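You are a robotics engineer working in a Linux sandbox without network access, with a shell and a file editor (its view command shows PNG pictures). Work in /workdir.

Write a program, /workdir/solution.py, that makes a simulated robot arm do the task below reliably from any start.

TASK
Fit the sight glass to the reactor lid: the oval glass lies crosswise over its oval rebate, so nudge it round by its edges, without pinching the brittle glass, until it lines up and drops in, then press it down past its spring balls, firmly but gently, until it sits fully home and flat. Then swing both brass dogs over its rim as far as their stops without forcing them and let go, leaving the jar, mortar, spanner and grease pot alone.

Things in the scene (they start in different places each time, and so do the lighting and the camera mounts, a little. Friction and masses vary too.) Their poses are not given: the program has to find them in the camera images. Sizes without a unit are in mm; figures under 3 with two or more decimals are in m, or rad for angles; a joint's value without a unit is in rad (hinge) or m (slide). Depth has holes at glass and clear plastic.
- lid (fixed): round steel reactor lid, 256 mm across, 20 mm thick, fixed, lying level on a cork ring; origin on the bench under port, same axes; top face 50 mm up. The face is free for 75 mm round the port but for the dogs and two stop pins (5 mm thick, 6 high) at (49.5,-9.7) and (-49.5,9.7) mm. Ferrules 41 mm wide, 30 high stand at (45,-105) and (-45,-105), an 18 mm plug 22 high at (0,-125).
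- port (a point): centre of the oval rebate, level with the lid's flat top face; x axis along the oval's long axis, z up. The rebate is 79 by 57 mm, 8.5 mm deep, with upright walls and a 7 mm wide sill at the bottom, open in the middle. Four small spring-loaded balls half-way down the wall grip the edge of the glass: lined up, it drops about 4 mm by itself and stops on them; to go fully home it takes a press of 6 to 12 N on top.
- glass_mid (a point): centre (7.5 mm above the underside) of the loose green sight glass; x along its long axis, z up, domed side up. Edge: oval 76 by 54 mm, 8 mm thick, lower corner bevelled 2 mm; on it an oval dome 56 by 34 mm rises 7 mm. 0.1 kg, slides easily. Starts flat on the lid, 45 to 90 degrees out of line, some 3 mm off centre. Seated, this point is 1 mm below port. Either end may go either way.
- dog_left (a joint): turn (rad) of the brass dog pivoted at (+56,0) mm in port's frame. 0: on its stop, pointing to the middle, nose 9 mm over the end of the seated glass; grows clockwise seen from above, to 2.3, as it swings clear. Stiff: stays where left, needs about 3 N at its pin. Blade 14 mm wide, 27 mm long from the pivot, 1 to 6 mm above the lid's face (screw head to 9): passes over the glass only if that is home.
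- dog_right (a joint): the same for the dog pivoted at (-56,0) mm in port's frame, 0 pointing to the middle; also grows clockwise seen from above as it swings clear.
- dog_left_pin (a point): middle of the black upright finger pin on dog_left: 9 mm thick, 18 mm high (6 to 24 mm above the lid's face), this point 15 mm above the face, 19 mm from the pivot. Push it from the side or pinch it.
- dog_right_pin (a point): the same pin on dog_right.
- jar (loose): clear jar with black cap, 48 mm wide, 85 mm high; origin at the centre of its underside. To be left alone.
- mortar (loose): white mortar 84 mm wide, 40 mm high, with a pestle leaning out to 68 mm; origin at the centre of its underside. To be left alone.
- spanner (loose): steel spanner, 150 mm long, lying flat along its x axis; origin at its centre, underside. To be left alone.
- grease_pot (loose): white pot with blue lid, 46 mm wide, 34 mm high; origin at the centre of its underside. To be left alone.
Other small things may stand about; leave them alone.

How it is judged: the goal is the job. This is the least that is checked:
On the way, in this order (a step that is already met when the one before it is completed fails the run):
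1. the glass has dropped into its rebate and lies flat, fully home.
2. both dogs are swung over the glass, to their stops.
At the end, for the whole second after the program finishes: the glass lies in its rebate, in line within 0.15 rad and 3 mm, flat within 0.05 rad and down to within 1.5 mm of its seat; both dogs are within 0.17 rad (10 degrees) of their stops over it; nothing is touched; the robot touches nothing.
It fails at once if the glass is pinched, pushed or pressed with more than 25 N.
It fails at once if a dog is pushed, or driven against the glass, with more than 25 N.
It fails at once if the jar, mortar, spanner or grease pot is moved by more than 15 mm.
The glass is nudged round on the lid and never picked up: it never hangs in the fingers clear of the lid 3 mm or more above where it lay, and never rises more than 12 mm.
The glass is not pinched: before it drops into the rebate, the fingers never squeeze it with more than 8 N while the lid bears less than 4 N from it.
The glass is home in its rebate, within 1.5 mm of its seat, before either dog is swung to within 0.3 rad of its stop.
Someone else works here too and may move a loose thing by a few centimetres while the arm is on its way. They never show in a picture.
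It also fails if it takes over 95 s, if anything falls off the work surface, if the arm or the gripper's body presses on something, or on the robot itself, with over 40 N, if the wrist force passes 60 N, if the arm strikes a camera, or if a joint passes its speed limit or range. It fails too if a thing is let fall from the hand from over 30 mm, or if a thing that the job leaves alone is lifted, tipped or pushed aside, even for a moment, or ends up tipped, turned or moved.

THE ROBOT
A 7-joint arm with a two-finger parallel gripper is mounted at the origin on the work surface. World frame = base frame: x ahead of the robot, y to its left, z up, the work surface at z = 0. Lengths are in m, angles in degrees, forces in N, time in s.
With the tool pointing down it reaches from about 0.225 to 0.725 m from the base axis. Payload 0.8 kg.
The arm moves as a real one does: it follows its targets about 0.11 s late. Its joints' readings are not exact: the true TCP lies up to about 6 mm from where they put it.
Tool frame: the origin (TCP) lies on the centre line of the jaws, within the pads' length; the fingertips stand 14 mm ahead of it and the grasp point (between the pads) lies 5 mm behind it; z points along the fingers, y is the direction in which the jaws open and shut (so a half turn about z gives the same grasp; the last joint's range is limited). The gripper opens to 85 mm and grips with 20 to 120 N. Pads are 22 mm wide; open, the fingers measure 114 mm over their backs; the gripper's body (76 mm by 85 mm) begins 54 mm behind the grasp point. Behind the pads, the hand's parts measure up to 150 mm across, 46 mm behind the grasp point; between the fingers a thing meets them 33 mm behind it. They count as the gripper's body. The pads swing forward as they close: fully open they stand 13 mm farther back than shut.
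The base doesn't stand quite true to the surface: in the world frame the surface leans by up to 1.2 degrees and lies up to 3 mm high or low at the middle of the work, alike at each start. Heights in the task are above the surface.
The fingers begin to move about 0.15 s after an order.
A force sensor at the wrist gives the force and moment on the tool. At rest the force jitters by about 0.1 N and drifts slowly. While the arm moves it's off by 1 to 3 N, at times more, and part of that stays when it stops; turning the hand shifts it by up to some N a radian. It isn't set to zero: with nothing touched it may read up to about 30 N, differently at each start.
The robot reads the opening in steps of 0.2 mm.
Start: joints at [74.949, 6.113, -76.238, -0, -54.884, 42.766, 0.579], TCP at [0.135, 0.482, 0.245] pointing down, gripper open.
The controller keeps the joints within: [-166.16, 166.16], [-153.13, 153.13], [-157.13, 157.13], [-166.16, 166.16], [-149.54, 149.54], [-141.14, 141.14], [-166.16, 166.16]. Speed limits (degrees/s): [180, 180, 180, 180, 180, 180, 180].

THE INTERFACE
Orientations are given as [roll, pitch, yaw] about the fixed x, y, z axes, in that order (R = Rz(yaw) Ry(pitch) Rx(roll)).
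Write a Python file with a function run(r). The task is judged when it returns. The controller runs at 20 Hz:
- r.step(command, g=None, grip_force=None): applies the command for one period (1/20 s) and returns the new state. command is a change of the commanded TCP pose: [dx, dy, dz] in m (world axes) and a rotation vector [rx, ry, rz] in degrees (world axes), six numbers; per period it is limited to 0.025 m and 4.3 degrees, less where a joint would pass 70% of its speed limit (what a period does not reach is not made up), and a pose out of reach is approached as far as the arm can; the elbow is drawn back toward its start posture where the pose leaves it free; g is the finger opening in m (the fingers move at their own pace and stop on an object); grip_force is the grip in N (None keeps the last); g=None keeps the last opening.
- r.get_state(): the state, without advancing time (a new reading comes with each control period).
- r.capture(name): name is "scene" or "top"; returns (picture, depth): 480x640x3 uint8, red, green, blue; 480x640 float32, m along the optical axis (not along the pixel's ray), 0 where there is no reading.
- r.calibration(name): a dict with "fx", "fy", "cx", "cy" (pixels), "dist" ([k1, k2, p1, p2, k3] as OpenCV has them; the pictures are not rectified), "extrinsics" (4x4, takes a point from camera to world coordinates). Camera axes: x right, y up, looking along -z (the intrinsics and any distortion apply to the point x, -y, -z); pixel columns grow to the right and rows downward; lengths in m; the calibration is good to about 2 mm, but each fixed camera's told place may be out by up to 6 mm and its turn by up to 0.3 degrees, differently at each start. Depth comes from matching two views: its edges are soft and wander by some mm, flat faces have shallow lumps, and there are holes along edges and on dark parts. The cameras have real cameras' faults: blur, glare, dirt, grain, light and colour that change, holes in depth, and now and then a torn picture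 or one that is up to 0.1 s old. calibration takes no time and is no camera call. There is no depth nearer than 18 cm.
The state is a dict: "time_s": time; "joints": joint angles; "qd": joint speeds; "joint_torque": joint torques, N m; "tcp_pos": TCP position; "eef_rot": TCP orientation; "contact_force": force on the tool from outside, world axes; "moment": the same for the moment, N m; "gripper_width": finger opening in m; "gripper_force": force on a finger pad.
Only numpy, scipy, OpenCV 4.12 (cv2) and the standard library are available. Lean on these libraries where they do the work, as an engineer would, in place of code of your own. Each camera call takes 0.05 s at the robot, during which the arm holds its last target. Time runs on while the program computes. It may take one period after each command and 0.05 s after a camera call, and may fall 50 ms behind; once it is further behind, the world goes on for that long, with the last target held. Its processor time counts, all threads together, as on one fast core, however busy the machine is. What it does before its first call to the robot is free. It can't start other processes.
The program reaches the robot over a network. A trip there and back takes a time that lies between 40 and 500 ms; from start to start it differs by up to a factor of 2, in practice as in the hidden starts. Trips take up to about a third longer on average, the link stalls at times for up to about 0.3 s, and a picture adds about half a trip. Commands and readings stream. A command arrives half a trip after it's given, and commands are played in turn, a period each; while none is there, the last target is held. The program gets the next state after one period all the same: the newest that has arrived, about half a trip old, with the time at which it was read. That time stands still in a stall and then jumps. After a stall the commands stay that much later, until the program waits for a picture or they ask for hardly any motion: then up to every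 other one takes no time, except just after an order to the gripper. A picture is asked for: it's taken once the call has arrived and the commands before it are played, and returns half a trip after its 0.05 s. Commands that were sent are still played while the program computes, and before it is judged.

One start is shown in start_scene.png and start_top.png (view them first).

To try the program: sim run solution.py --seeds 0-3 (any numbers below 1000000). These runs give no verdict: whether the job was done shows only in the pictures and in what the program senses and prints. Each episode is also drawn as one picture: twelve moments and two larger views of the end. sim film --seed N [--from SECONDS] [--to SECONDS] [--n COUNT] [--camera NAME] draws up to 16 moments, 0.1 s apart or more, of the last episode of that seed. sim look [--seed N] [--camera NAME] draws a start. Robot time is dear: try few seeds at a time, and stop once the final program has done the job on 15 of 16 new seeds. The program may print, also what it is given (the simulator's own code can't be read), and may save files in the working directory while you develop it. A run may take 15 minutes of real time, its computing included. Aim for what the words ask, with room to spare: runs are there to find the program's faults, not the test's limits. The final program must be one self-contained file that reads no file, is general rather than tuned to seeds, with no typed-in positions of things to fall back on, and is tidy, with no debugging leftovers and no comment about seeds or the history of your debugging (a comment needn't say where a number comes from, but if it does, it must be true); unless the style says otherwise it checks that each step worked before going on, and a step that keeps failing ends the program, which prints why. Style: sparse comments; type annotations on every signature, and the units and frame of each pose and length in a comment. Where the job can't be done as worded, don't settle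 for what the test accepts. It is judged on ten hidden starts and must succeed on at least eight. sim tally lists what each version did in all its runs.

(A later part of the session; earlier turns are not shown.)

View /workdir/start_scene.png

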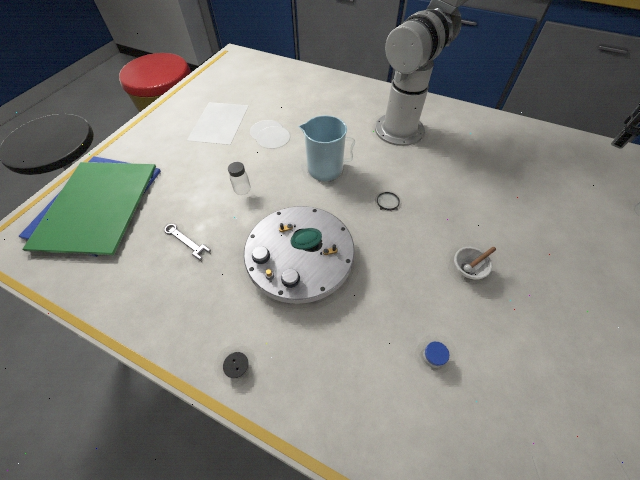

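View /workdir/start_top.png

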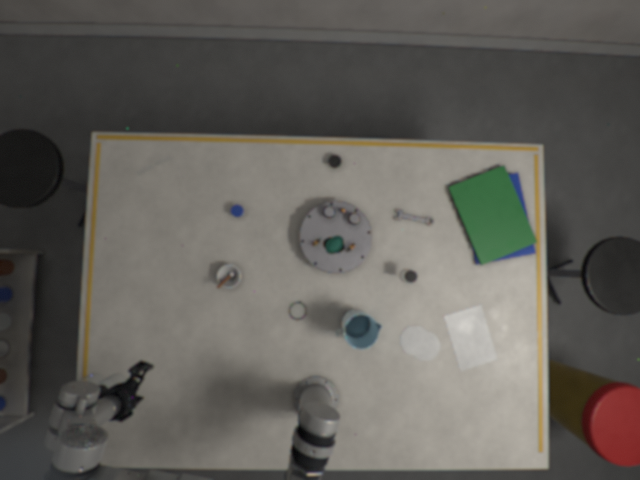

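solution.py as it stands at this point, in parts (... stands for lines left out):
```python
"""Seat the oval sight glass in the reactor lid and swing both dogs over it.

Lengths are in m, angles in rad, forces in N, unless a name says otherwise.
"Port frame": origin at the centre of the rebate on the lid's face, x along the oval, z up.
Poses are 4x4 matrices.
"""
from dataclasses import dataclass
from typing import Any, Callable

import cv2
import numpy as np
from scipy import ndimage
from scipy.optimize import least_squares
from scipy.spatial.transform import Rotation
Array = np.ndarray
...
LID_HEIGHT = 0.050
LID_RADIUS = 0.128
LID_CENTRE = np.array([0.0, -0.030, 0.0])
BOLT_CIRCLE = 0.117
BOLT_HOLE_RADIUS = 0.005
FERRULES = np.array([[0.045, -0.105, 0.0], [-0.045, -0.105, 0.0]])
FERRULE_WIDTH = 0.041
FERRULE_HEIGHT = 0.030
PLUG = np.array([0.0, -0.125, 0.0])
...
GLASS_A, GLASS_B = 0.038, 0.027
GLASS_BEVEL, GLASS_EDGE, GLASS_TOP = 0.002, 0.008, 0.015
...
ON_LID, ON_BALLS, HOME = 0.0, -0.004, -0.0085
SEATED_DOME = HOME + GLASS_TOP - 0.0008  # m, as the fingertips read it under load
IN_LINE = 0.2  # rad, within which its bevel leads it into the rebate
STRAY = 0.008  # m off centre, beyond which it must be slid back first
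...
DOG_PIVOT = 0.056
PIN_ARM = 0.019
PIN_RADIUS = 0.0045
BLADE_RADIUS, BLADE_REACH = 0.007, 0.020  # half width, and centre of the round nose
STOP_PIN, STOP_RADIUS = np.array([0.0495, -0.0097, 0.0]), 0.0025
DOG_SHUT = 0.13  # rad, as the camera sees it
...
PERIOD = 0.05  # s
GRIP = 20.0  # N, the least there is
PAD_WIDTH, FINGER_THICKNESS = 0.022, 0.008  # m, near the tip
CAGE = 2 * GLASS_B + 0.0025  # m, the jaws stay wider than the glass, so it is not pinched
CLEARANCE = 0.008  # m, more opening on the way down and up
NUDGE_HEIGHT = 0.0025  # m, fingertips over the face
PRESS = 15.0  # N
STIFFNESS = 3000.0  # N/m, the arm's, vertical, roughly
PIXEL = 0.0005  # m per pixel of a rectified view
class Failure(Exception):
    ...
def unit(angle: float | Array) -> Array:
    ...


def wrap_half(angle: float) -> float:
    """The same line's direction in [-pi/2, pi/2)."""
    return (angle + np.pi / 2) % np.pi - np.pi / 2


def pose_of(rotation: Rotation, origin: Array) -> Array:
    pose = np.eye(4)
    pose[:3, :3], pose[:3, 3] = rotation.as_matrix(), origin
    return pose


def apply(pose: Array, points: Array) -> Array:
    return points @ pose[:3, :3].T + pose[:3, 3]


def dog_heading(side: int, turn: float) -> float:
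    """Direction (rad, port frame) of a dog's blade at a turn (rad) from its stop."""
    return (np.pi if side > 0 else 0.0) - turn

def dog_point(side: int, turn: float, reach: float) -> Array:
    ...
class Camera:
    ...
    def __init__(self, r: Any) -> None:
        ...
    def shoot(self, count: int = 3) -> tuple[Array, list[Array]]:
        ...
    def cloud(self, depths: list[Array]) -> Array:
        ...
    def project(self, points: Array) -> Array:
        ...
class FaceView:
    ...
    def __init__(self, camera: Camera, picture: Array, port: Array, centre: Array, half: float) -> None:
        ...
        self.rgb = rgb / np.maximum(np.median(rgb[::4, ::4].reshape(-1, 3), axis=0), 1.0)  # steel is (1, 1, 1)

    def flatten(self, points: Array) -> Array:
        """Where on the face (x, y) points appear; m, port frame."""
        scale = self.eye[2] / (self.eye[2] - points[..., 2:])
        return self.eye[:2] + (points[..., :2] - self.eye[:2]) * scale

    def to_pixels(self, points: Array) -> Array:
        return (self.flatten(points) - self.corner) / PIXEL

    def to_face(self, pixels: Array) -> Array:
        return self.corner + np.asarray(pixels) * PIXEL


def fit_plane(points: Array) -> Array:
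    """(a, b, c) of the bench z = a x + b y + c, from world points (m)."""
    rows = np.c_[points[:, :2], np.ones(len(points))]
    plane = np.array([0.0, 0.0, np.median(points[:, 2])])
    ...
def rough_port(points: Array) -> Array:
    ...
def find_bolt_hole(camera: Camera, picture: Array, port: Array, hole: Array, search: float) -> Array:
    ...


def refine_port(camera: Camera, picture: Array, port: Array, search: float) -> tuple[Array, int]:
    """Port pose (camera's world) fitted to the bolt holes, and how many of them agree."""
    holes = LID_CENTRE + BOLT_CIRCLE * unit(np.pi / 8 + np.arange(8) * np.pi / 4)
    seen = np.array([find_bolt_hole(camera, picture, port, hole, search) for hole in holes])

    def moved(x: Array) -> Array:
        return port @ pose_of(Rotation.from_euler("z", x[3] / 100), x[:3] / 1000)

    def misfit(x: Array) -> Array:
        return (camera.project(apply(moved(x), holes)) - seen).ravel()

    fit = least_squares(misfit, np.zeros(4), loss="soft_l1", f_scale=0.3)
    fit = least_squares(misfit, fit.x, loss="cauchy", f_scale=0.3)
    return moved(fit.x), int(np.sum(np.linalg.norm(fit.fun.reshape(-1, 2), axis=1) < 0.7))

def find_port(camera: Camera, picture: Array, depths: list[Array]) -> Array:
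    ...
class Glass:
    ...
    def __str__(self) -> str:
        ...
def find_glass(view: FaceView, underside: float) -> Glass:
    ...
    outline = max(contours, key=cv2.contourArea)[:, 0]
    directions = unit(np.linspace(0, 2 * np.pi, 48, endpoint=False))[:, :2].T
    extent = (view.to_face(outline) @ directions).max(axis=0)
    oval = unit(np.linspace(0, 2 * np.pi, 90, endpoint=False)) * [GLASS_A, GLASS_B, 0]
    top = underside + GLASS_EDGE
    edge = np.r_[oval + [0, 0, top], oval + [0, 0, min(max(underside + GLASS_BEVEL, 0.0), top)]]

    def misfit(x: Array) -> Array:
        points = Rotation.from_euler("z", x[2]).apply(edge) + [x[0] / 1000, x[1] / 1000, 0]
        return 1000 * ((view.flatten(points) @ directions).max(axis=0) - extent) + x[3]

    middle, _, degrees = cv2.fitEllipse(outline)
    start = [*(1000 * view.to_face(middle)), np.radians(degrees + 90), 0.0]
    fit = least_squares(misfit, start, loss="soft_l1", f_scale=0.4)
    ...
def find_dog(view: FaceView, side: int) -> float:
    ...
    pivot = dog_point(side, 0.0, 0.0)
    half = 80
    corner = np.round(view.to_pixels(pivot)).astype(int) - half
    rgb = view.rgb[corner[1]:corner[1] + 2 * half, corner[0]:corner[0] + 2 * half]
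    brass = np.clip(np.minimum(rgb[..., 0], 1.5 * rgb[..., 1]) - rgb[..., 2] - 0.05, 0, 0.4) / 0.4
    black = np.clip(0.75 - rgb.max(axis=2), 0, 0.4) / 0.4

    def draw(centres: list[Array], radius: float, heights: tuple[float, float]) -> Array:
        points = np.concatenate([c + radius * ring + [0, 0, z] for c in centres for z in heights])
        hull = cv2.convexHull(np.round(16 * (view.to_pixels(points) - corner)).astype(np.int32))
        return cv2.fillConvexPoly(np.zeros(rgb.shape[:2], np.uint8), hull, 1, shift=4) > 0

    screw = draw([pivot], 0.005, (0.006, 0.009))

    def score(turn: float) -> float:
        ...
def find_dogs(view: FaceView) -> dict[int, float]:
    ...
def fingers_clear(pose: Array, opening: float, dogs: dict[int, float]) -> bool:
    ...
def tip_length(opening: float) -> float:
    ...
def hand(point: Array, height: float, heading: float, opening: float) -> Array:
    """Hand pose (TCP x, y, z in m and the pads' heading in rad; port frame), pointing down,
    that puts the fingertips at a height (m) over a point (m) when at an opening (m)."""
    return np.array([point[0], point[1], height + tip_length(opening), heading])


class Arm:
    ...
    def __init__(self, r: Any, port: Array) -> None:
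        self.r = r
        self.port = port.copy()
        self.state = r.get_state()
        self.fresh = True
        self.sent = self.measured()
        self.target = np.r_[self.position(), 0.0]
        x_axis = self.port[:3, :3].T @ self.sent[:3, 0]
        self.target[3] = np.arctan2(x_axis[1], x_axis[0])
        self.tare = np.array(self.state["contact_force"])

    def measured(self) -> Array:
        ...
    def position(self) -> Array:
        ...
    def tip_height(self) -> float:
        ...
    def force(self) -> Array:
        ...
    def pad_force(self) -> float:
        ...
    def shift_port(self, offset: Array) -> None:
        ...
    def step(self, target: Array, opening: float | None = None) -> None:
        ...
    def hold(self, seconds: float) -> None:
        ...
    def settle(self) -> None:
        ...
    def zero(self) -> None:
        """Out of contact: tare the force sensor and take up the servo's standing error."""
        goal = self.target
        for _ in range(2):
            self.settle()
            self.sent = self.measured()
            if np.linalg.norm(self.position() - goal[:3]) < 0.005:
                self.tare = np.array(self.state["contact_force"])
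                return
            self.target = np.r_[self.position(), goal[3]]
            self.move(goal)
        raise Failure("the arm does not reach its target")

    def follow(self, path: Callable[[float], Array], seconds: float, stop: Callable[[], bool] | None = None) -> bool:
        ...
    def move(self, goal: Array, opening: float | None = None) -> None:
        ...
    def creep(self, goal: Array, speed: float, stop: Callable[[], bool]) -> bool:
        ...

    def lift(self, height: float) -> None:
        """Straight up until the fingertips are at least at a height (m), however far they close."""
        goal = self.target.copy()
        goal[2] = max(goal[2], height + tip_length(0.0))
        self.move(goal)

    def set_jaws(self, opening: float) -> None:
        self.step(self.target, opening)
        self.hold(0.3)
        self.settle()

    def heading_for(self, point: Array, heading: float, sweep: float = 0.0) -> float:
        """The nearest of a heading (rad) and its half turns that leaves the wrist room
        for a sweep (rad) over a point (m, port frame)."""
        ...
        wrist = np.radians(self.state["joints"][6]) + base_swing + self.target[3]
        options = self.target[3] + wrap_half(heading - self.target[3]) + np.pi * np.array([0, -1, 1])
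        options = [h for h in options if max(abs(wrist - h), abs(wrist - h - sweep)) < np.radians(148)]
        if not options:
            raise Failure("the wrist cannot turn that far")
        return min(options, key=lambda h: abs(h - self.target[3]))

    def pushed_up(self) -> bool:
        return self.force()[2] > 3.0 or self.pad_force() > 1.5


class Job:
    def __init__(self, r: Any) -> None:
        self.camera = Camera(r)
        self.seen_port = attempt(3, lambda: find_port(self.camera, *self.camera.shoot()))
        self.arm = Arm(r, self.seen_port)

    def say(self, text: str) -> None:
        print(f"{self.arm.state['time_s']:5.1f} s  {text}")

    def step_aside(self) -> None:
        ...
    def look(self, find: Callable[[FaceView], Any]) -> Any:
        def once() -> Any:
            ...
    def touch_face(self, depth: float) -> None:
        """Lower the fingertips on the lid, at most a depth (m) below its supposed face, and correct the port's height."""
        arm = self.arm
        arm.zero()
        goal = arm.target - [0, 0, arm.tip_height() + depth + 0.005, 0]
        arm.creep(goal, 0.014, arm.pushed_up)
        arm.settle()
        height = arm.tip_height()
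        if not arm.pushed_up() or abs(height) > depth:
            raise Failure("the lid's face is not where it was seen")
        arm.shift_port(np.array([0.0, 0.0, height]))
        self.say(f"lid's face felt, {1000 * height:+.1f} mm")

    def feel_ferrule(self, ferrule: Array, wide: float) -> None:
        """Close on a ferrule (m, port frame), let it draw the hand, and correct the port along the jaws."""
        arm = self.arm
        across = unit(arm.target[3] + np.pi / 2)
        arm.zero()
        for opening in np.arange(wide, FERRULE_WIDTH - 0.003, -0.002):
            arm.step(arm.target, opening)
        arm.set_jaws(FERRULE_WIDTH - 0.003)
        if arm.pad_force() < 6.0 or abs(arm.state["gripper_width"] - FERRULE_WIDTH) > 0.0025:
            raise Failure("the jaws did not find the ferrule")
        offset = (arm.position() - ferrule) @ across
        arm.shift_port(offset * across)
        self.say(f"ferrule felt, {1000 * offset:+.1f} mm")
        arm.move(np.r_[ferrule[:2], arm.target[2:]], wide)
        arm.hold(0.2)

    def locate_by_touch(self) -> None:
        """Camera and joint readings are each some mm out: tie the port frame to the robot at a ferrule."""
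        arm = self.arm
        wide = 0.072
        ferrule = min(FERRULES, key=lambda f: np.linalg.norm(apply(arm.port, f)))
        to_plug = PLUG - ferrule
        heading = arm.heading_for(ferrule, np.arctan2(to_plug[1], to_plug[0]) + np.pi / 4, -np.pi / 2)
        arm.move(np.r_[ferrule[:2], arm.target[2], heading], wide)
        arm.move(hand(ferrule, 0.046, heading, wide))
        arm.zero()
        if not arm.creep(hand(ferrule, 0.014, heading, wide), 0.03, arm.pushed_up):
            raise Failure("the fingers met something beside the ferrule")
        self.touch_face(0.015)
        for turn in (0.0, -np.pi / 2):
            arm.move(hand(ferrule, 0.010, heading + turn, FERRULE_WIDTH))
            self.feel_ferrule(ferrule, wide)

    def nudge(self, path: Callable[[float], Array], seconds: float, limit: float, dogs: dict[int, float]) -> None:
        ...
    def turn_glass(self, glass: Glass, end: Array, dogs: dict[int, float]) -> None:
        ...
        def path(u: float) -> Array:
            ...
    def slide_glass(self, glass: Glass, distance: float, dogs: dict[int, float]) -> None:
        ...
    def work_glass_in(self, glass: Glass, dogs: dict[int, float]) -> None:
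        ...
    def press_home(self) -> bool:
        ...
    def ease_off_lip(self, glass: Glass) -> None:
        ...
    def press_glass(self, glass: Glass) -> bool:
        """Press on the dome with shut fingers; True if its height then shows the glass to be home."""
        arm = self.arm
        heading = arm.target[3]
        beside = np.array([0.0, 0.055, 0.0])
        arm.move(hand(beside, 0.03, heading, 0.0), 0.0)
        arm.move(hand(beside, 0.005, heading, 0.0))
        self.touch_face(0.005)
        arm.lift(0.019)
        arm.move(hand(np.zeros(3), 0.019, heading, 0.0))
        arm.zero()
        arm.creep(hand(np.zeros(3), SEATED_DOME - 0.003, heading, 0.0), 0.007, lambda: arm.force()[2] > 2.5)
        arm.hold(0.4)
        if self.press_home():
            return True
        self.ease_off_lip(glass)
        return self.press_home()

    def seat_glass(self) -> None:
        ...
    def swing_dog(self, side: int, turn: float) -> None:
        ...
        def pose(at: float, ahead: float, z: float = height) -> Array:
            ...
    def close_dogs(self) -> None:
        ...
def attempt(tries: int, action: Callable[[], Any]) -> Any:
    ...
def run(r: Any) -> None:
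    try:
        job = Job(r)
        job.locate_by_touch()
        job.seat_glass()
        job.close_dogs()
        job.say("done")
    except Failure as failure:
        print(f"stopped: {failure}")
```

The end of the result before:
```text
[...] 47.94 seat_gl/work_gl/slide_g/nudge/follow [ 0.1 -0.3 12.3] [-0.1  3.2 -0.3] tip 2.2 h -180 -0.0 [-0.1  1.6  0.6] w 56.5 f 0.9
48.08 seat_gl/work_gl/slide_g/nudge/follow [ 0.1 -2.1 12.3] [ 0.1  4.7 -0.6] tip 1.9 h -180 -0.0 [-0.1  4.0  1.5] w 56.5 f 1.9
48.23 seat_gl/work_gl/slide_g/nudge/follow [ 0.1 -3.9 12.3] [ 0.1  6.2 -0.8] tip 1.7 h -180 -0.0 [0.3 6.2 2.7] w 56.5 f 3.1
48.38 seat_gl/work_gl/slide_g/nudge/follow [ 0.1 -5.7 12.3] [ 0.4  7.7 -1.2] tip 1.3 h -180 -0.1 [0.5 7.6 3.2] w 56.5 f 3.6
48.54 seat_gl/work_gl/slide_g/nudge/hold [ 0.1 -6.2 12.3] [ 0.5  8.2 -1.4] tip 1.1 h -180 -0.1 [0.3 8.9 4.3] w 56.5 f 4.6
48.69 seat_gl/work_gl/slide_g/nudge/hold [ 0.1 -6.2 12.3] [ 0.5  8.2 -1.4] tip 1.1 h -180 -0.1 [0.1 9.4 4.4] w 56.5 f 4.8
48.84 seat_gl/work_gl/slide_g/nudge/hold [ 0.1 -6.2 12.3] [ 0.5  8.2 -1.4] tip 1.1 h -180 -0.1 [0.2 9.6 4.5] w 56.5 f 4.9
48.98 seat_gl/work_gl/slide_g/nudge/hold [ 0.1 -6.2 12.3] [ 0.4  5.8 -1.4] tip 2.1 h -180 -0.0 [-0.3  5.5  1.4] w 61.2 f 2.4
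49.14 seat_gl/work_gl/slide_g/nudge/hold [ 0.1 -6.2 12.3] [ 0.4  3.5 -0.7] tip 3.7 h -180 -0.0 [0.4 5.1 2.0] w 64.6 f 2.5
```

```bash
cd /workdir; python3 - <<'E'
s=open('solution.py').read()
def rep(a,b):
    global s
    assert s.count(a)==1,a
    s=s.replace(a,b)
rep('''    try:
        job = Job(r)
''','''    job = None
    try:
        job = Job(r)
''')
rep('''        print(f"stopped: {failure}")
''','''        print(f"stopped: {failure}")
        if job:
            job.arm.lift(0.05)
''')
rep('''class Job:
''','''class Job:
    """The steps of the job. seen_port is the port's pose in the camera's world; dogs maps side to turn (rad)."""

''')
rep('''Poses are 4x4 matrices.''','''Poses are 4x4 matrices, except a "hand pose": TCP x, y, z and the pads' heading, in the port frame.''')
rep('''    """Hand pose (TCP x, y, z in m and the pads' heading in rad; port frame), pointing down,
    that puts the fingertips at a height (m) over a point (m) when at an opening (m)."""''','''    """Hand pose, pointing down with the pads along a heading (rad), that puts the fingertips
    at a height (m) over a point (m, port frame) when at an opening (m)."""''')
rep('''    def set_jaws(self, opening: float) -> None:
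''','''    def set_jaws(self, opening: float) -> None:
        """Bring the jaws to an opening (m) and wait for them."""
''')
rep('''    def pushed_up(self) -> bool:
''','''    def pushed_up(self) -> bool:
        """Whether the fingers have met something below them."""
''')
rep('''        self.sent = self.measured()
        self.target = np.r_[self.position(), 0.0]''','''        self.sent = self.measured()  # TCP pose (world frame) that the commands so far add up to
        self.target = np.r_[self.position(), 0.0]  # hand pose''')
rep("        self.fresh = True\n","        self.fresh = True  # False while the link stalls\n")
rep('''"""Close on a ferrule (m, port frame), let it draw the hand, and correct the port along the jaws."""''','''"""Close from a wide opening (m) on a ferrule (m, port frame), which draws the compliant arm
        on to its centre, and correct the port along the jaws."""''')
rep("        wide = 0.072\n","        wide = 0.072  # m\n")
rep("        beside = np.array([0.0, 0.055, 0.0])\n","        beside = np.array([0.0, 0.055, 0.0])  # m, port frame: a free spot to feel the face's height\n")
rep('''"""Lower the fingertips on the lid, at most a depth (m) below its supposed face, and correct the port's height."""''','''"""Lower the fingertips on to the lid's face, which may be out by a depth (m), and correct its height."""''')
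rep('''def pose_of(rotation: Rotation, origin: Array) -> Array:
''','''def pose_of(rotation: Rotation, origin: Array) -> Array:
    """Pose from a rotation and an origin (m), both in the parent frame."""
''')
rep('''def apply(pose: Array, points: Array) -> Array:
''','''def apply(pose: Array, points: Array) -> Array:
    """Points (m) taken from a pose's own frame to its parent frame."""
''')
rep('''    def to_pixels(self, points: Array) -> Array:
''','''    def to_pixels(self, points: Array) -> Array:
        """This view's pixels of points (m, port frame)."""
''')
rep('''    def to_face(self, pixels: Array) -> Array:
''','''    def to_face(self, pixels: Array) -> Array:
        """(x, y) on the face (m, port frame) of this view's pixels."""
''')
rep("    def moved(x: Array) -> Array:\n","    def moved(x: Array) -> Array:  # x: shift in mm and turn in 0.01 rad, port frame\n")
rep("    def misfit(x: Array) -> Array:\n        points =","    def misfit(x: Array) -> Array:  # x: centre (mm, port frame), yaw (rad), outline's margin (mm)\n        points =")
rep("heights: tuple[float, float]) -> Array:\n","heights: tuple[float, float]) -> Array:\n        \"\"\"Mask of the hull of upright cylinders (m, port frame).\"\"\"\n")
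open('solution.py','w').write(s)
E
sed -n '1,60p;255,700p' solution.py; awk 'length>120{print FILENAME": "FNR}' solution.py
```

```bash
cd /workdir; sim run solution.py --seeds 100-107
```

```text
"""Seat the oval sight glass in the reactor lid and swing both dogs over it.

Lengths are in m, angles in rad, forces in N, unless a name says otherwise.
"Port frame": origin at the centre of the rebate on the lid's face, x along the oval, z up.
Poses are 4x4 matrices, except a "hand pose": TCP x, y, z and the pads' heading, in the port frame.
"""
from dataclasses import dataclass
from typing import Any, Callable

import cv2
import numpy as np
from scipy import ndimage
from scipy.optimize import least_squares
from scipy.spatial.transform import Rotation

Array = np.ndarray

# Lid, port frame (m). The lid's centre and its bolt circle were measured in pictures.
LID_HEIGHT = 0.050
LID_RADIUS = 0.128
LID_CENTRE = np.array([0.0, -0.030, 0.0])
BOLT_CIRCLE = 0.117
BOLT_HOLE_RADIUS = 0.005
FERRULES = np.array([[0.045, -0.105, 0.0], [-0.045, -0.105, 0.0]])
FERRULE_WIDTH = 0.041
FERRULE_HEIGHT = 0.030
PLUG = np.array([0.0, -0.125, 0.0])

# Glass (m): half axes, and heights above its underside.
GLASS_A, GLASS_B = 0.038, 0.027
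GLASS_BEVEL, GLASS_EDGE, GLASS_TOP = 0.002, 0.008, 0.015
# Height of its underside in the port frame (m).
ON_LID, ON_BALLS, HOME = 0.0, -0.004, -0.0085
SEATED_DOME = HOME + GLASS_TOP - 0.0008  # m, as the fingertips read it under load
IN_LINE = 0.2  # rad, within which its bevel leads it into the rebate
STRAY = 0.008  # m off centre, beyond which it must be slid back first

# Dogs (m); side +1 is the dog at +x in the port frame.
DOG_PIVOT = 0.056
PIN_ARM = 0.019
PIN_RADIUS = 0.0045
BLADE_RADIUS, BLADE_REACH = 0.007, 0.020  # half width, and centre of the round nose
STOP_PIN, STOP_RADIUS = np.array([0.0495, -0.0097, 0.0]), 0.0025
DOG_SHUT = 0.13  # rad, as the camera sees it

# Hand.
PERIOD = 0.05  # s
GRIP = 20.0  # N, the least there is
PAD_WIDTH, FINGER_THICKNESS = 0.022, 0.008  # m, near the tip
CAGE = 2 * GLASS_B + 0.0025  # m, the jaws stay wider than the glass, so it is not pinched
CLEARANCE = 0.008  # m, more opening on the way down and up
NUDGE_HEIGHT = 0.0025  # m, fingertips over the face
PRESS = 15.0  # N
STIFFNESS = 3000.0  # N/m, the arm's, vertical, roughly

PIXEL = 0.0005  # m per pixel of a rectified view


class Failure(Exception):
    """A step that did not work."""
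        raise Failure("no glass on the lid")
    outline = max(contours, key=cv2.contourArea)[:, 0]
    directions = unit(np.linspace(0, 2 * np.pi, 48, endpoint=False))[:, :2].T
    extent = (view.to_face(outline) @ directions).max(axis=0)
    oval = unit(np.linspace(0, 2 * np.pi, 90, endpoint=False)) * [GLASS_A, GLASS_B, 0]
    top = underside + GLASS_EDGE
    edge = np.r_[oval + [0, 0, top], oval + [0, 0, min(max(underside + GLASS_BEVEL, 0.0), top)]]

    def misfit(x: Array) -> Array:  # x: centre (mm, port frame), yaw (rad), outline's margin (mm)
        points = Rotation.from_euler("z", x[2]).apply(edge) + [x[0] / 1000, x[1] / 1000, 0]
        return 1000 * ((view.flatten(points) @ directions).max(axis=0) - extent) + x[3]

    middle, _, degrees = cv2.fitEllipse(outline)
    start = [*(1000 * view.to_face(middle)), np.radians(degrees + 90), 0.0]
    fit = least_squares(misfit, start, loss="soft_l1", f_scale=0.4)
    if abs(fit.x[3]) > 4.0 or np.std(fit.fun) > 2.5:  # mm; wide enough for a tilted glass
        raise Failure("the green outline is not the glass's")
    return Glass(np.r_[fit.x[:2] / 1000, 0.0], wrap_half(fit.x[2]))


def find_dog(view: FaceView, side: int) -> float:
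    """A dog's turn (rad): the one whose drawing best matches the brass blade and the black pin."""
    ring = unit(np.linspace(0, 2 * np.pi, 16, endpoint=False))
    pivot = dog_point(side, 0.0, 0.0)
    half = 80
    corner = np.round(view.to_pixels(pivot)).astype(int) - half
    rgb = view.rgb[corner[1]:corner[1] + 2 * half, corner[0]:corner[0] + 2 * half]
    brass = np.clip(np.minimum(rgb[..., 0], 1.5 * rgb[..., 1]) - rgb[..., 2] - 0.05, 0, 0.4) / 0.4
    black = np.clip(0.75 - rgb.max(axis=2), 0, 0.4) / 0.4

    def draw(centres: list[Array], radius: float, heights: tuple[float, float]) -> Array:
        """Mask of the hull of upright cylinders (m, port frame)."""
        points = np.concatenate([c + radius * ring + [0, 0, z] for c in centres for z in heights])
        hull = cv2.convexHull(np.round(16 * (view.to_pixels(points) - corner)).astype(np.int32))
        return cv2.fillConvexPoly(np.zeros(rgb.shape[:2], np.uint8), hull, 1, shift=4) > 0

    screw = draw([pivot], 0.005, (0.006, 0.009))

    def score(turn: float) -> float:
        pin = draw([dog_point(side, turn, PIN_ARM)], PIN_RADIUS, (0.006, 0.024))
        blade = draw([pivot, dog_point(side, turn, BLADE_REACH)], BLADE_RADIUS, (0.005, 0.006)) & ~pin & ~screw
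        return float(brass[blade].sum() + 0.5 * (black - brass)[pin].sum())

    coarse = max(np.arange(-0.2, 2.55, 0.1), key=score)
    turns = coarse + np.arange(-0.1, 0.11, 0.02)
    scores = [score(turn) for turn in turns]
    if max(scores) < 150:
        raise Failure("a dog is not to be seen")
    return float(turns[np.argmax(scores)])


def find_dogs(view: FaceView) -> dict[int, float]:
    """Each side's turn (rad)."""
    return {side: find_dog(view, side) for side in (1, -1)}


def fingers_clear(pose: Array, opening: float, dogs: dict[int, float]) -> bool:
    """Whether the fingertips, at a hand pose and an opening (m), miss the lid's fittings seen from above."""
    centre, heading = np.r_[pose[:2], 0.0], pose[3]
    discs = [(ferrule, FERRULE_WIDTH / 2) for ferrule in FERRULES]
    for side, turn in dogs.items():
        discs += [(dog_point(side, turn, reach), BLADE_RADIUS) for reach in np.linspace(0, BLADE_REACH, 4)]
        discs.append((side * STOP_PIN, STOP_RADIUS))
    for middle, radius in discs:
        along, across = np.abs((middle - centre) @ unit(heading + np.array([0, np.pi / 2])).T)
        gaps = along - PAD_WIDTH / 2, abs(across - (opening + FINGER_THICKNESS) / 2) - FINGER_THICKNESS / 2
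        if np.linalg.norm(np.maximum(gaps, 0)) < radius + 0.001:
            return False
    return True


def tip_length(opening: float) -> float:
    """How far (m) the fingertips stand ahead of the TCP at an opening (m); the pads swing on links."""
    link, inset = 0.057, 0.006
    return 0.014 + np.sqrt(link**2 - (opening / 2 - inset) ** 2) - np.sqrt(link**2 - inset**2)


def hand(point: Array, height: float, heading: float, opening: float) -> Array:
    """Hand pose, pointing down with the pads along a heading (rad), that puts the fingertips
    at a height (m) over a point (m, port frame) when at an opening (m)."""
    return np.array([point[0], point[1], height + tip_length(opening), heading])


class Arm:
    """Moves the hand through hand poses; port is the port's pose in the robot's world frame."""

    def __init__(self, r: Any, port: Array) -> None:
        self.r = r
        self.port = port.copy()
        self.state = r.get_state()
        self.fresh = True  # False while the link stalls
        self.sent = self.measured()  # TCP pose (world frame) that the commands so far add up to
        self.target = np.r_[self.position(), 0.0]  # hand pose
        x_axis = self.port[:3, :3].T @ self.sent[:3, 0]
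        self.target[3] = np.arctan2(x_axis[1], x_axis[0])
        self.tare = np.array(self.state["contact_force"])

    def measured(self) -> Array:
        """TCP pose, world frame."""
        return pose_of(Rotation.from_euler("xyz", self.state["eef_rot"], degrees=True), self.state["tcp_pos"])

    def position(self) -> Array:
        """Measured TCP position (m, port frame)."""
        return apply(np.linalg.inv(self.port), np.asarray(self.state["tcp_pos"]))

    def tip_height(self) -> float:
        """Measured height (m) of the fingertips over the lid's face."""
        return self.position()[2] - tip_length(self.state["gripper_width"])

    def force(self) -> Array:
        """Force (N, port frame) on the tool since the last tare."""
        return self.port[:3, :3].T @ (self.state["contact_force"] - self.tare)

    def pad_force(self) -> float:
        """Force (N) on both pads together; the reading is their mean."""
        return 2 * self.state["gripper_force"]

    def shift_port(self, offset: Array) -> None:
        """Move the port frame by an offset (m, port frame), leaving the hand where it is."""
        self.port[:3, 3] += self.port[:3, :3] @ offset
        self.target = self.target - np.r_[offset, 0.0]

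    def step(self, target: Array, opening: float | None = None) -> None:
        """One period towards a hand pose; opening in m."""
        goal = self.port @ pose_of(Rotation.from_euler("xz", [np.pi, target[3]]), target[:3])
        turn = Rotation.from_matrix(goal[:3, :3] @ self.sent[:3, :3].T).as_rotvec(degrees=True)
        before = self.state["time_s"]
        self.state = self.r.step(np.r_[goal[:3, 3] - self.sent[:3, 3], turn], opening, GRIP)
        self.fresh = self.state["time_s"] > before
        self.sent, self.target = goal, np.array(target)

    def hold(self, seconds: float) -> None:
        end = self.state["time_s"] + seconds
        while self.state["time_s"] < end - PERIOD / 2:
            self.step(self.target)

    def settle(self) -> None:
        """Wait until the commands are played and the arm and fingers stand still."""
        self.r.capture("scene")  # returns only once the commands before it are played
        self.state = self.r.get_state()
        for _ in range(12):
            before = np.r_[self.position(), self.state["gripper_width"]]
            self.hold(0.15)
            if np.abs(np.r_[self.position(), self.state["gripper_width"]] - before).max() < 0.0003:
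                return

    def zero(self) -> None:
        """Out of contact: tare the force sensor and take up the servo's standing error."""
        goal = self.target
        for _ in range(2):
            self.settle()
            self.sent = self.measured()
            if np.linalg.norm(self.position() - goal[:3]) < 0.005:
                self.tare = np.array(self.state["contact_force"])
                return
            self.target = np.r_[self.position(), goal[3]]
            self.move(goal)
        raise Failure("the arm does not reach its target")

    def follow(self, path: Callable[[float], Array], seconds: float, stop: Callable[[], bool] | None = None) -> bool:
        """Run along path(0..1) of hand poses; False if stop ended it. With a stop it waits out link stalls."""
        count = max(int(np.ceil(seconds / PERIOD)), 1)
        for i in range(1, count + 1):
            while stop and not self.fresh:
                self.step(self.target)
            if stop and stop():
                return False
            self.step(path(i / count))
        return True

    def move(self, goal: Array, opening: float | None = None) -> None:
        """Smooth straight move to a hand pose in free space; opening in m."""
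        start = self.target
        distance = np.linalg.norm((goal - start)[:3])
        seconds = max(distance / 0.2, 3.2 * np.sqrt(distance), abs(goal[3] - start[3]) / 0.9)
        self.step(start, opening)
        self.follow(lambda u: start + (goal - start) * u * u * (3 - 2 * u), seconds)

    def creep(self, goal: Array, speed: float, stop: Callable[[], bool]) -> bool:
        """Straight move to a hand pose at a steady speed (m/s); False if stop ended it."""
        start = self.target
        return self.follow(lambda u: start + (goal - start) * u, np.linalg.norm((goal - start)[:3]) / speed, stop)

    def lift(self, height: float) -> None:
        """Straight up until the fingertips are at least at a height (m), however far they close."""
        goal = self.target.copy()
        goal[2] = max(goal[2], height + tip_length(0.0))
        self.move(goal)

    def set_jaws(self, opening: float) -> None:
        """Bring the jaws to an opening (m) and wait for them."""
        self.step(self.target, opening)
        self.hold(0.3)
        self.settle()

    def heading_for(self, point: Array, heading: float, sweep: float = 0.0) -> float:
        """The nearest of a heading (rad) and its half turns that leaves the wrist room
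        for a sweep (rad) over a point (m, port frame)."""
        here, there = self.state["tcp_pos"], apply(self.port, point)
        base_swing = np.arctan2(there[1], there[0]) - np.arctan2(here[1], here[0])
        wrist = np.radians(self.state["joints"][6]) + base_swing + self.target[3]
        options = self.target[3] + wrap_half(heading - self.target[3]) + np.pi * np.array([0, -1, 1])
        options = [h for h in options if max(abs(wrist - h), abs(wrist - h - sweep)) < np.radians(148)]
        if not options:
            raise Failure("the wrist cannot turn that far")
        return min(options, key=lambda h: abs(h - self.target[3]))

    def pushed_up(self) -> bool:
        """Whether the fingers have met something below them."""
        return self.force()[2] > 3.0 or self.pad_force() > 1.5


class Job:
    """The steps of the job. seen_port is the port's pose in the camera's world; dogs maps side to turn (rad)."""

    def __init__(self, r: Any) -> None:
        self.camera = Camera(r)
        self.seen_port = attempt(3, lambda: find_port(self.camera, *self.camera.shoot()))
        self.arm = Arm(r, self.seen_port)

    def say(self, text: str) -> None:
        print(f"{self.arm.state['time_s']:5.1f} s  {text}")

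    def step_aside(self) -> None:
        """Hand up and back, out of the camera's view of the port."""
        arm = self.arm
        eye = apply(np.linalg.inv(self.seen_port), self.camera.pose[:3, 3])[:2]
        arm.lift(0.04)
        arm.move(hand(-0.06 * eye / np.linalg.norm(eye), 0.085, arm.target[3], 0.0))
        arm.hold(0.2)

    def look(self, find: Callable[[FaceView], Any]) -> Any:
        def once() -> Any:
            return find(FaceView(self.camera, self.camera.shoot()[0], self.seen_port, np.zeros(3), 0.11))

        return attempt(3, once)

    def touch_face(self, depth: float) -> None:
        """Lower the fingertips on to the lid's face, which may be out by a depth (m), and correct its height."""
        arm = self.arm
        arm.zero()
        goal = arm.target - [0, 0, arm.tip_height() + depth + 0.005, 0]
        arm.creep(goal, 0.014, arm.pushed_up)
        arm.settle()
        height = arm.tip_height()
        if not arm.pushed_up() or abs(height) > depth:
            raise Failure("the lid's face is not where it was seen")
        arm.shift_port(np.array([0.0, 0.0, height]))
        self.say(f"lid's face felt, {1000 * height:+.1f} mm")

    def feel_ferrule(self, ferrule: Array, wide: float) -> None:
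        """Close from a wide opening (m) on a ferrule (m, port frame), which draws the compliant arm
        on to its centre, and correct the port along the jaws."""
        arm = self.arm
        across = unit(arm.target[3] + np.pi / 2)
        arm.zero()
        for opening in np.arange(wide, FERRULE_WIDTH - 0.003, -0.002):
            arm.step(arm.target, opening)
        arm.set_jaws(FERRULE_WIDTH - 0.003)
        if arm.pad_force() < 6.0 or abs(arm.state["gripper_width"] - FERRULE_WIDTH) > 0.0025:
            raise Failure("the jaws did not find the ferrule")
        offset = (arm.position() - ferrule) @ across
        arm.shift_port(offset * across)
        self.say(f"ferrule felt, {1000 * offset:+.1f} mm")
        arm.move(np.r_[ferrule[:2], arm.target[2:]], wide)
        arm.hold(0.2)

    def locate_by_touch(self) -> None:
        """Camera and joint readings are each some mm out: tie the port frame to the robot at a ferrule."""
        arm = self.arm
        wide = 0.072  # m
        ferrule = min(FERRULES, key=lambda f: np.linalg.norm(apply(arm.port, f)))
        to_plug = PLUG - ferrule
        heading = arm.heading_for(ferrule, np.arctan2(to_plug[1], to_plug[0]) + np.pi / 4, -np.pi / 2)
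        arm.move(np.r_[ferrule[:2], arm.target[2], heading], wide)
        arm.move(hand(ferrule, 0.046, heading, wide))
        arm.zero()
        if not arm.creep(hand(ferrule, 0.014, heading, wide), 0.03, arm.pushed_up):
            raise Failure("the fingers met something beside the ferrule")
        self.touch_face(0.015)
        for turn in (0.0, -np.pi / 2):
            arm.move(hand(ferrule, 0.010, heading + turn, FERRULE_WIDTH))
            self.feel_ferrule(ferrule, wide)

    def nudge(self, path: Callable[[float], Array], seconds: float, limit: float, dogs: dict[int, float]) -> None:
        """Set the jaws loosely on the glass's long sides and take it along path(0..1) of hand poses,
        giving up at a force limit (N)."""
        arm = self.arm
        wide = CAGE + CLEARANCE
        if not all(fingers_clear(path(u), CAGE if u else wide, dogs) for u in np.linspace(0, 1, 9)):
            raise Failure("there is no room for the fingers beside the glass")
        arm.move(path(0) + [0, 0, 0.038, 0], wide)
        arm.move(path(0) + [0, 0, 0.022, 0])
        arm.zero()
        if not arm.creep(path(0), 0.015, arm.pushed_up):
            self.say("the fingers met something on the way down")
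            return
        arm.zero()
        for opening in np.linspace(wide, CAGE, 9):
            arm.step(arm.target, opening)
        arm.settle()
        if not arm.follow(path, seconds, lambda: arm.pad_force() > limit or np.linalg.norm(arm.force()) > limit + 3.0):
            self.say("the glass resists")
        arm.hold(0.3)
        arm.step(arm.target, wide)
        arm.hold(0.4)

    def turn_glass(self, glass: Glass, end: Array, dogs: dict[int, float]) -> None:
        """Turn the glass into line as with a loose spanner, carrying its centre to a point (m, port frame)."""
        lag = np.arcsin(np.sqrt(((CAGE / 2) ** 2 - GLASS_B**2) / (GLASS_A**2 - GLASS_B**2)))
        sweep = -glass.yaw - np.copysign(lag, glass.yaw)
        heading = self.arm.heading_for(glass.centre, glass.yaw, sweep)

        def path(u: float) -> Array:
            carried = np.clip((u * abs(sweep) - lag) / max(0.5 * abs(glass.yaw), 0.01), 0, 1)
            return hand(glass.centre + carried * (end - glass.centre), NUDGE_HEIGHT, heading + u * sweep, CAGE)

        self.nudge(path, abs(sweep) / 0.4, 4.0, dogs)

    def slide_glass(self, glass: Glass, distance: float, dogs: dict[int, float]) -> None:
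        """Push the glass a distance (m) along its own y axis."""
        # In line, its leading edge dips into the rebate and has to push the spring balls aside.
        extra = CAGE / 2 - GLASS_B + (0.005 if abs(glass.yaw) < IN_LINE else 0.0)
        travel = (distance + np.copysign(extra, distance)) * unit(glass.yaw + np.pi / 2)
        heading = self.arm.heading_for(glass.centre, glass.yaw)
        self.nudge(lambda u: hand(glass.centre + u * travel, NUDGE_HEIGHT, heading, CAGE),
                   np.linalg.norm(travel) / 0.012, 10.0, dogs)

    def work_glass_in(self, glass: Glass, dogs: dict[int, float]) -> None:
        """One nudge towards the rebate. A stray glass is only slid sideways: end first it would fall through."""
        along, across = unit(glass.yaw), unit(glass.yaw + np.pi / 2)
        if np.linalg.norm(glass.centre) < STRAY:
            self.turn_glass(glass, np.zeros(3), dogs)
        elif abs(glass.centre @ along) < STRAY:
            self.slide_glass(glass, -glass.centre @ across, dogs)
        elif abs(glass.centre[0]) > 0.005 and abs(across[0]) > 0.5:
            self.slide_glass(glass, -glass.centre[0] / across[0], dogs)
        elif abs(glass.yaw) > IN_LINE:
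            self.turn_glass(glass, glass.centre * [0, 1, 0], dogs)
        else:
            raise Failure("the glass lies too far along the rebate to be nudged in")

    def press_home(self) -> bool:
        """With the fingertips on the dome of a glass that has dropped, build up the press; True if it is then home."""
        arm = self.arm
        if arm.tip_height() > ON_BALLS + GLASS_TOP + 0.002:
            self.say("the glass has not dropped")
            return False
        steady = 0
        for _ in range(120):
            lacking = PRESS - arm.force()[2]
            steady = steady + 1 if lacking < 1.2 else 0
            if steady >= 6 or arm.tip_height() < SEATED_DOME - 0.003:
                break
            speed = np.clip(lacking / STIFFNESS / 0.7, -0.005, 0.005) if arm.fresh else 0.0
            arm.step(arm.target - [0, 0, speed * PERIOD, 0])
        proud = arm.tip_height() - SEATED_DOME
        self.say(f"pressed with {arm.force()[2]:.1f} N, dome {1000 * proud:+.1f} mm from home")
        return steady >= 6 and proud < 0.001

    def ease_off_lip(self, glass: Glass) -> None:
        """Resting lightly on the dome, draw a glass that is caught on the rebate's lip towards the middle."""
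        arm = self.arm
        inwards = -glass.centre / max(np.linalg.norm(glass.centre), 1e-6)
        arm.move(np.r_[arm.target[:2], arm.position()[2] - 0.0008, arm.target[3]])
        arm.hold(0.4)
        arm.creep(arm.target + np.r_[0.007 * inwards, 0.0], 0.006, lambda: arm.force() @ inwards < -4.0)
        arm.hold(0.3)
        arm.move(np.r_[arm.position()[:2], arm.target[2:]])

    def press_glass(self, glass: Glass) -> bool:
        """Press on the dome with shut fingers; True if its height then shows the glass to be home."""
        arm = self.arm
        heading = arm.target[3]
        beside = np.array([0.0, 0.055, 0.0])  # m, port frame: a free spot to feel the face's height
        arm.move(hand(beside, 0.03, heading, 0.0), 0.0)
        arm.move(hand(beside, 0.005, heading, 0.0))
        self.touch_face(0.005)
        arm.lift(0.019)
        arm.move(hand(np.zeros(3), 0.019, heading, 0.0))
        arm.zero()
        arm.creep(hand(np.zeros(3), SEATED_DOME - 0.003, heading, 0.0), 0.007, lambda: arm.force()[2] > 2.5)
        arm.hold(0.4)
        if self.press_home():
            return True
        self.ease_off_lip(glass)
        return self.press_home()

    def seat_glass(self) -> None:
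        for _ in range(5):
            self.step_aside()
            loose, sunk, dogs = self.look(
                lambda view: (find_glass(view, ON_LID), find_glass(view, ON_BALLS), find_dogs(view)))
            if abs(sunk.yaw) < IN_LINE and np.linalg.norm(sunk.centre) < STRAY:
                self.say(f"glass in line: {sunk}")
                if self.press_glass(sunk):
                    return
            else:
                self.say(f"glass loose: {loose}")
                self.work_glass_in(loose, dogs)
        raise Failure("the glass would not go home")

    def swing_dog(self, side: int, turn: float) -> None:
        """Straddle the pin of a dog at a turn (rad) and push it round with one pad until it meets its stop."""
        arm = self.arm
        opening, height, limit = 0.020, 0.012, 8.0  # m, m, N
        slack = opening / 2 - PIN_RADIUS
        heading = arm.heading_for(dog_point(side, turn, 0.0), dog_heading(side, turn), turn)

        def pose(at: float, ahead: float, z: float = height) -> Array:
            """Hand pose with the pads along the blade at a turn (rad), its middle ahead (m) of the pin."""
            point = dog_point(side, at, PIN_ARM) + ahead * unit(dog_heading(side, at) + np.pi / 2)
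            return hand(point, z, heading + turn - at, opening)

        arm.lift(0.034)
        arm.move(pose(turn, 0.0, 0.034), opening)
        arm.zero()
        if not arm.creep(pose(turn, 0.0), 0.02, arm.pushed_up):
            self.say("the fingers met the dog on the way down")
            return
        arm.move(pose(turn, slack))
        near = min(turn, 0.1)
        if arm.follow(lambda u: pose(turn + (near - turn) * u, slack), (turn - near) / 0.75,
                      lambda: arm.pad_force() > limit):
            arm.hold(0.3)
            at_stop = min(max(arm.pad_force(), 3.0) + 2.0, limit)
            arm.creep(pose(0.0, slack + 0.008), 0.005, lambda: arm.pad_force() > at_stop)
        arm.hold(0.2)
        forward = unit(dog_heading(side, turn + heading - arm.target[3]) + np.pi / 2)
        short = slack - (arm.position() - dog_point(side, 0.0, PIN_ARM)) @ forward
        self.say(f"dog {side:+d} stopped under {arm.pad_force():.1f} N, {1000 * short:+.1f} mm from its stop")
        arm.move(np.r_[arm.position() - 0.7 * slack * forward, arm.target[3]])

    def close_dogs(self) -> None:
        self.step_aside()
        glass, dogs = self.look(lambda view: (find_glass(view, HOME), find_dogs(view)))
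        self.say(f"glass home: {glass}")
        if abs(glass.yaw) > 0.15 or np.linalg.norm(glass.centre) > 0.003:
            raise Failure("the glass does not look seated")
        for _ in range(3):
            for side, turn in dogs.items():
                if turn > DOG_SHUT:
                    self.swing_dog(side, turn)
            self.step_aside()
            dogs = self.look(find_dogs)
            self.say(f"dogs seen at {dogs[1]:.2f} and {dogs[-1]:.2f} rad")
```

```text
seed 100: ran (63.84 s)
  peaks (forces smoothed over 0.04 s; joint_speed as a share of its limit): {'wrist_N': 14.46, 'joint_speed': 0.45}
  printed:
     10.2 s  lid's face felt, -8.5 mm
     12.9 s  ferrule felt, +2.5 mm
     17.0 s  ferrule felt, +1.4 mm
     19.6 s  glass loose: (+2.6, +1.0) mm, -53 degrees
     30.6 s  glass in line: (+2.9, -0.5) mm, -0 degrees
     33.7 s  lid's face felt, +0.7 mm
     40.1 s  pressed with 14.3 N, dome -0.3 mm from home
     41.9 s  glass home: (+0.6, +0.1) mm, -2 degrees
     51.3 s  dog +1 stopped under 6.5 N, +0.0 mm from its stop
     60.2 s  dog -1 stopped under 6.0 N, -0.5 mm from its stop
     62.1 s  dogs seen at 0.04 and -0.04 rad
     62.1 s  done
seed 101: ran (64.38 s)
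  peaks (forces smoothed over 0.04 s; joint_speed as a share of its limit): {'wrist_N': 14.36, 'joint_speed': 0.43}
  printed:
      9.6 s  lid's face felt, -2.2 mm
     12.2 s  ferrule felt, -1.9 mm
     16.1 s  ferrule felt, -3.2 mm
     18.9 s  glass loose: (-1.5, +2.9) mm, +76 degrees
     32.1 s  glass in line: (+0.4, -1.6) mm, +1 degrees
     35.2 s  lid's face felt, +0.7 mm
     41.5 s  pressed with 14.1 N, dome -0.2 mm from home
     43.3 s  glass home: (-0.1, -0.1) mm, +0 degrees
     51.5 s  dog +1 stopped under 5.9 N, -0.2 mm from its stop
     60.6 s  dog -1 stopped under 5.9 N, -0.6 mm from its stop
     62.7 s  dogs seen at 0.02 and -0.06 rad
     62.7 s  done
seed 102: ran (65.03 s)
  peaks (forces smoothed over 0.04 s; joint_speed as a share of its limit): {'wrist_N': 14.88, 'joint_speed': 0.45}
  printed:
      9.2 s  lid's face felt, -2.5 mm
     11.9 s  ferrule felt, -2.4 mm
     16.0 s  ferrule felt, +2.2 mm
     18.7 s  glass loose: (+0.8, +0.1) mm, -86 degrees
     31.3 s  glass in line: (+1.6, -2.0) mm, +3 degrees
     34.6 s  lid's face felt, +0.2 mm
     40.6 s  pressed with 14.4 N, dome -0.2 mm from home
     42.5 s  glass home: (+0.4, -0.9) mm, -1 degrees
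     52.2 s  dog +1 stopped under 6.3 N, -0.4 mm from its stop
     61.3 s  dog -1 stopped under 5.8 N, -0.4 mm from its stop
     63.3 s  dogs seen at 0.02 and -0.02 rad
     63.3 s  done
seed 103: ran (64.13 s)
  peaks (forces smoothed over 0.04 s; joint_speed as a share of its limit): {'wrist_N': 14.96, 'joint_speed': 0.44}
  printed:
      9.9 s  lid's face felt, -0.9 mm
     12.6 s  ferrule felt, +7.2 mm
     16.9 s  ferrule felt, -0.3 mm
     19.6 s  glass loose: (+2.2, -1.5) mm, -75 degrees
     32.0 s  glass in line: (+1.3, -1.6) mm, +3 degrees
     35.4 s  lid's face felt, +1.0 mm
     41.4 s  pressed with 14.3 N, dome -0.4 mm from home
     43.3 s  glass home: (+0.4, -0.3) mm, -1 degrees
     51.2 s  dog +1 stopped under 5.8 N, -0.4 mm from its stop
     60.1 s  dog -1 stopped under 6.3 N, -0.1 mm from its stop
     62.2 s  dogs seen at 0.00 and 0.00 rad
     62.2 s  done
seed 104: ran (64.23 s)
  peaks (forces smoothed over 0.04 s; joint_speed as a share of its limit): {'wrist_N': 14.58, 'joint_speed': 0.43}
  printed:
      9.6 s  lid's face felt, -2.2 mm
     12.3 s  ferrule felt, +1.6 mm
     16.2 s  ferrule felt, +0.6 mm
     18.8 s  glass loose: (-1.0, +2.0) mm, +81 degrees
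     31.1 s  glass in line: (+0.3, -1.3) mm, +0 degrees
     34.1 s  lid's face felt, +1.0 mm
     40.3 s  pressed with 14.2 N, dome -0.4 mm from home
     42.2 s  glass home: (-0.0, -0.2) mm, +1 degrees
     50.4 s  dog +1 stopped under 6.7 N, -0.2 mm from its stop
     60.4 s  dog -1 stopped under 6.3 N, -0.5 mm from its stop
     62.5 s  dogs seen at 0.04 and -0.06 rad
     62.5 s  done
seed 105: ran (66.17 s)
  peaks (forces smoothed over 0.04 s; joint_speed as a share of its limit): {'wrist_N': 14.65, 'joint_speed': 0.45}
  printed:
      9.7 s  lid's face felt, -9.0 mm
     12.7 s  ferrule felt, -0.0 mm
     16.9 s  ferrule felt, +4.0 mm
     19.7 s  glass loose: (-0.4, -1.9) mm, -86 degrees
     32.6 s  glass in line: (+1.5, -1.8) mm, +2 degrees
     35.9 s  lid's face felt, +0.5 mm
     42.1 s  pressed with 14.2 N, dome -0.2 mm from home
     43.8 s  glass home: (+0.5, -0.9) mm, -1 degrees
     53.2 s  dog +1 stopped under 5.8 N, -0.2 mm from its stop
     62.3 s  dog -1 stopped under 6.1 N, -0.5 mm from its stop
     64.4 s  dogs seen at 0.00 and 0.00 rad
     64.4 s  done
seed 106: ran (64.97 s)
  peaks (forces smoothed over 0.04 s; joint_speed as a share of its limit): {'wrist_N': 14.54, 'joint_speed': 0.43}
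  printed:
     10.0 s  lid's face felt, -7.5 mm
     12.8 s  ferrule felt, +4.0 mm
     16.9 s  ferrule felt, -1.6 mm
     19.6 s  glass loose: (+2.7, -1.8) mm, +60 degrees
     31.8 s  glass in line: (+0.5, -1.5) mm, +0 degrees
     35.1 s  lid's face felt, +0.7 mm
     41.7 s  pressed with 13.9 N, dome -0.2 mm from home
     43.5 s  glass home: (+0.1, -0.4) mm, +0 degrees
     51.9 s  dog +1 stopped under 5.9 N, -0.3 mm from its stop
     61.1 s  dog -1 stopped under 5.9 N, -0.4 mm from its stop
     63.2 s  dogs seen at 0.02 and 0.02 rad
     63.2 s  done
seed 107: ran (61.67 s)
  peaks (forces smoothed over 0.04 s; joint_speed as a share of its limit): {'wrist_N': 15.02, 'joint_speed': 0.43}
  printed:
      9.5 s  lid's face felt, -0.9 mm
     12.2 s  ferrule felt, +3.4 mm
     16.2 s  ferrule felt, -6.0 mm
     19.0 s  glass loose: (-0.1, -1.8) mm, -45 degrees
     29.6 s  glass in line: (+2.6, -0.5) mm, +0 degrees
     32.8 s  lid's face felt, +0.6 mm
     39.0 s  pressed with 14.1 N, dome -0.2 mm from home
     40.9 s  glass home: (+0.5, -0.3) mm, -1 degrees
     48.4 s  dog +1 stopped under 5.9 N, -0.3 mm from its stop
     57.8 s  dog -1 stopped under 5.5 N, -0.2 mm from its stop
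     59.8 s  dogs seen at 0.02 and -0.02 rad
     59.8 s  done
seed 100 drawn, picture: /workdir/pics/film_39_100.png
seed 101 drawn, picture: /workdir/pics/film_39_101.png
seed 102 drawn, picture: /workdir/pics/film_39_102.png
seed 103 drawn, picture: /workdir/pics/film_39_103.png
seed 104 drawn, picture: /workdir/pics/film_39_104.png
seed 105 drawn, picture: /workdir/pics/film_39_105.png
seed 106 drawn, picture: /workdir/pics/film_39_106.png
seed 107 drawn, picture: /workdir/pics/film_39_107.png
8 run
```

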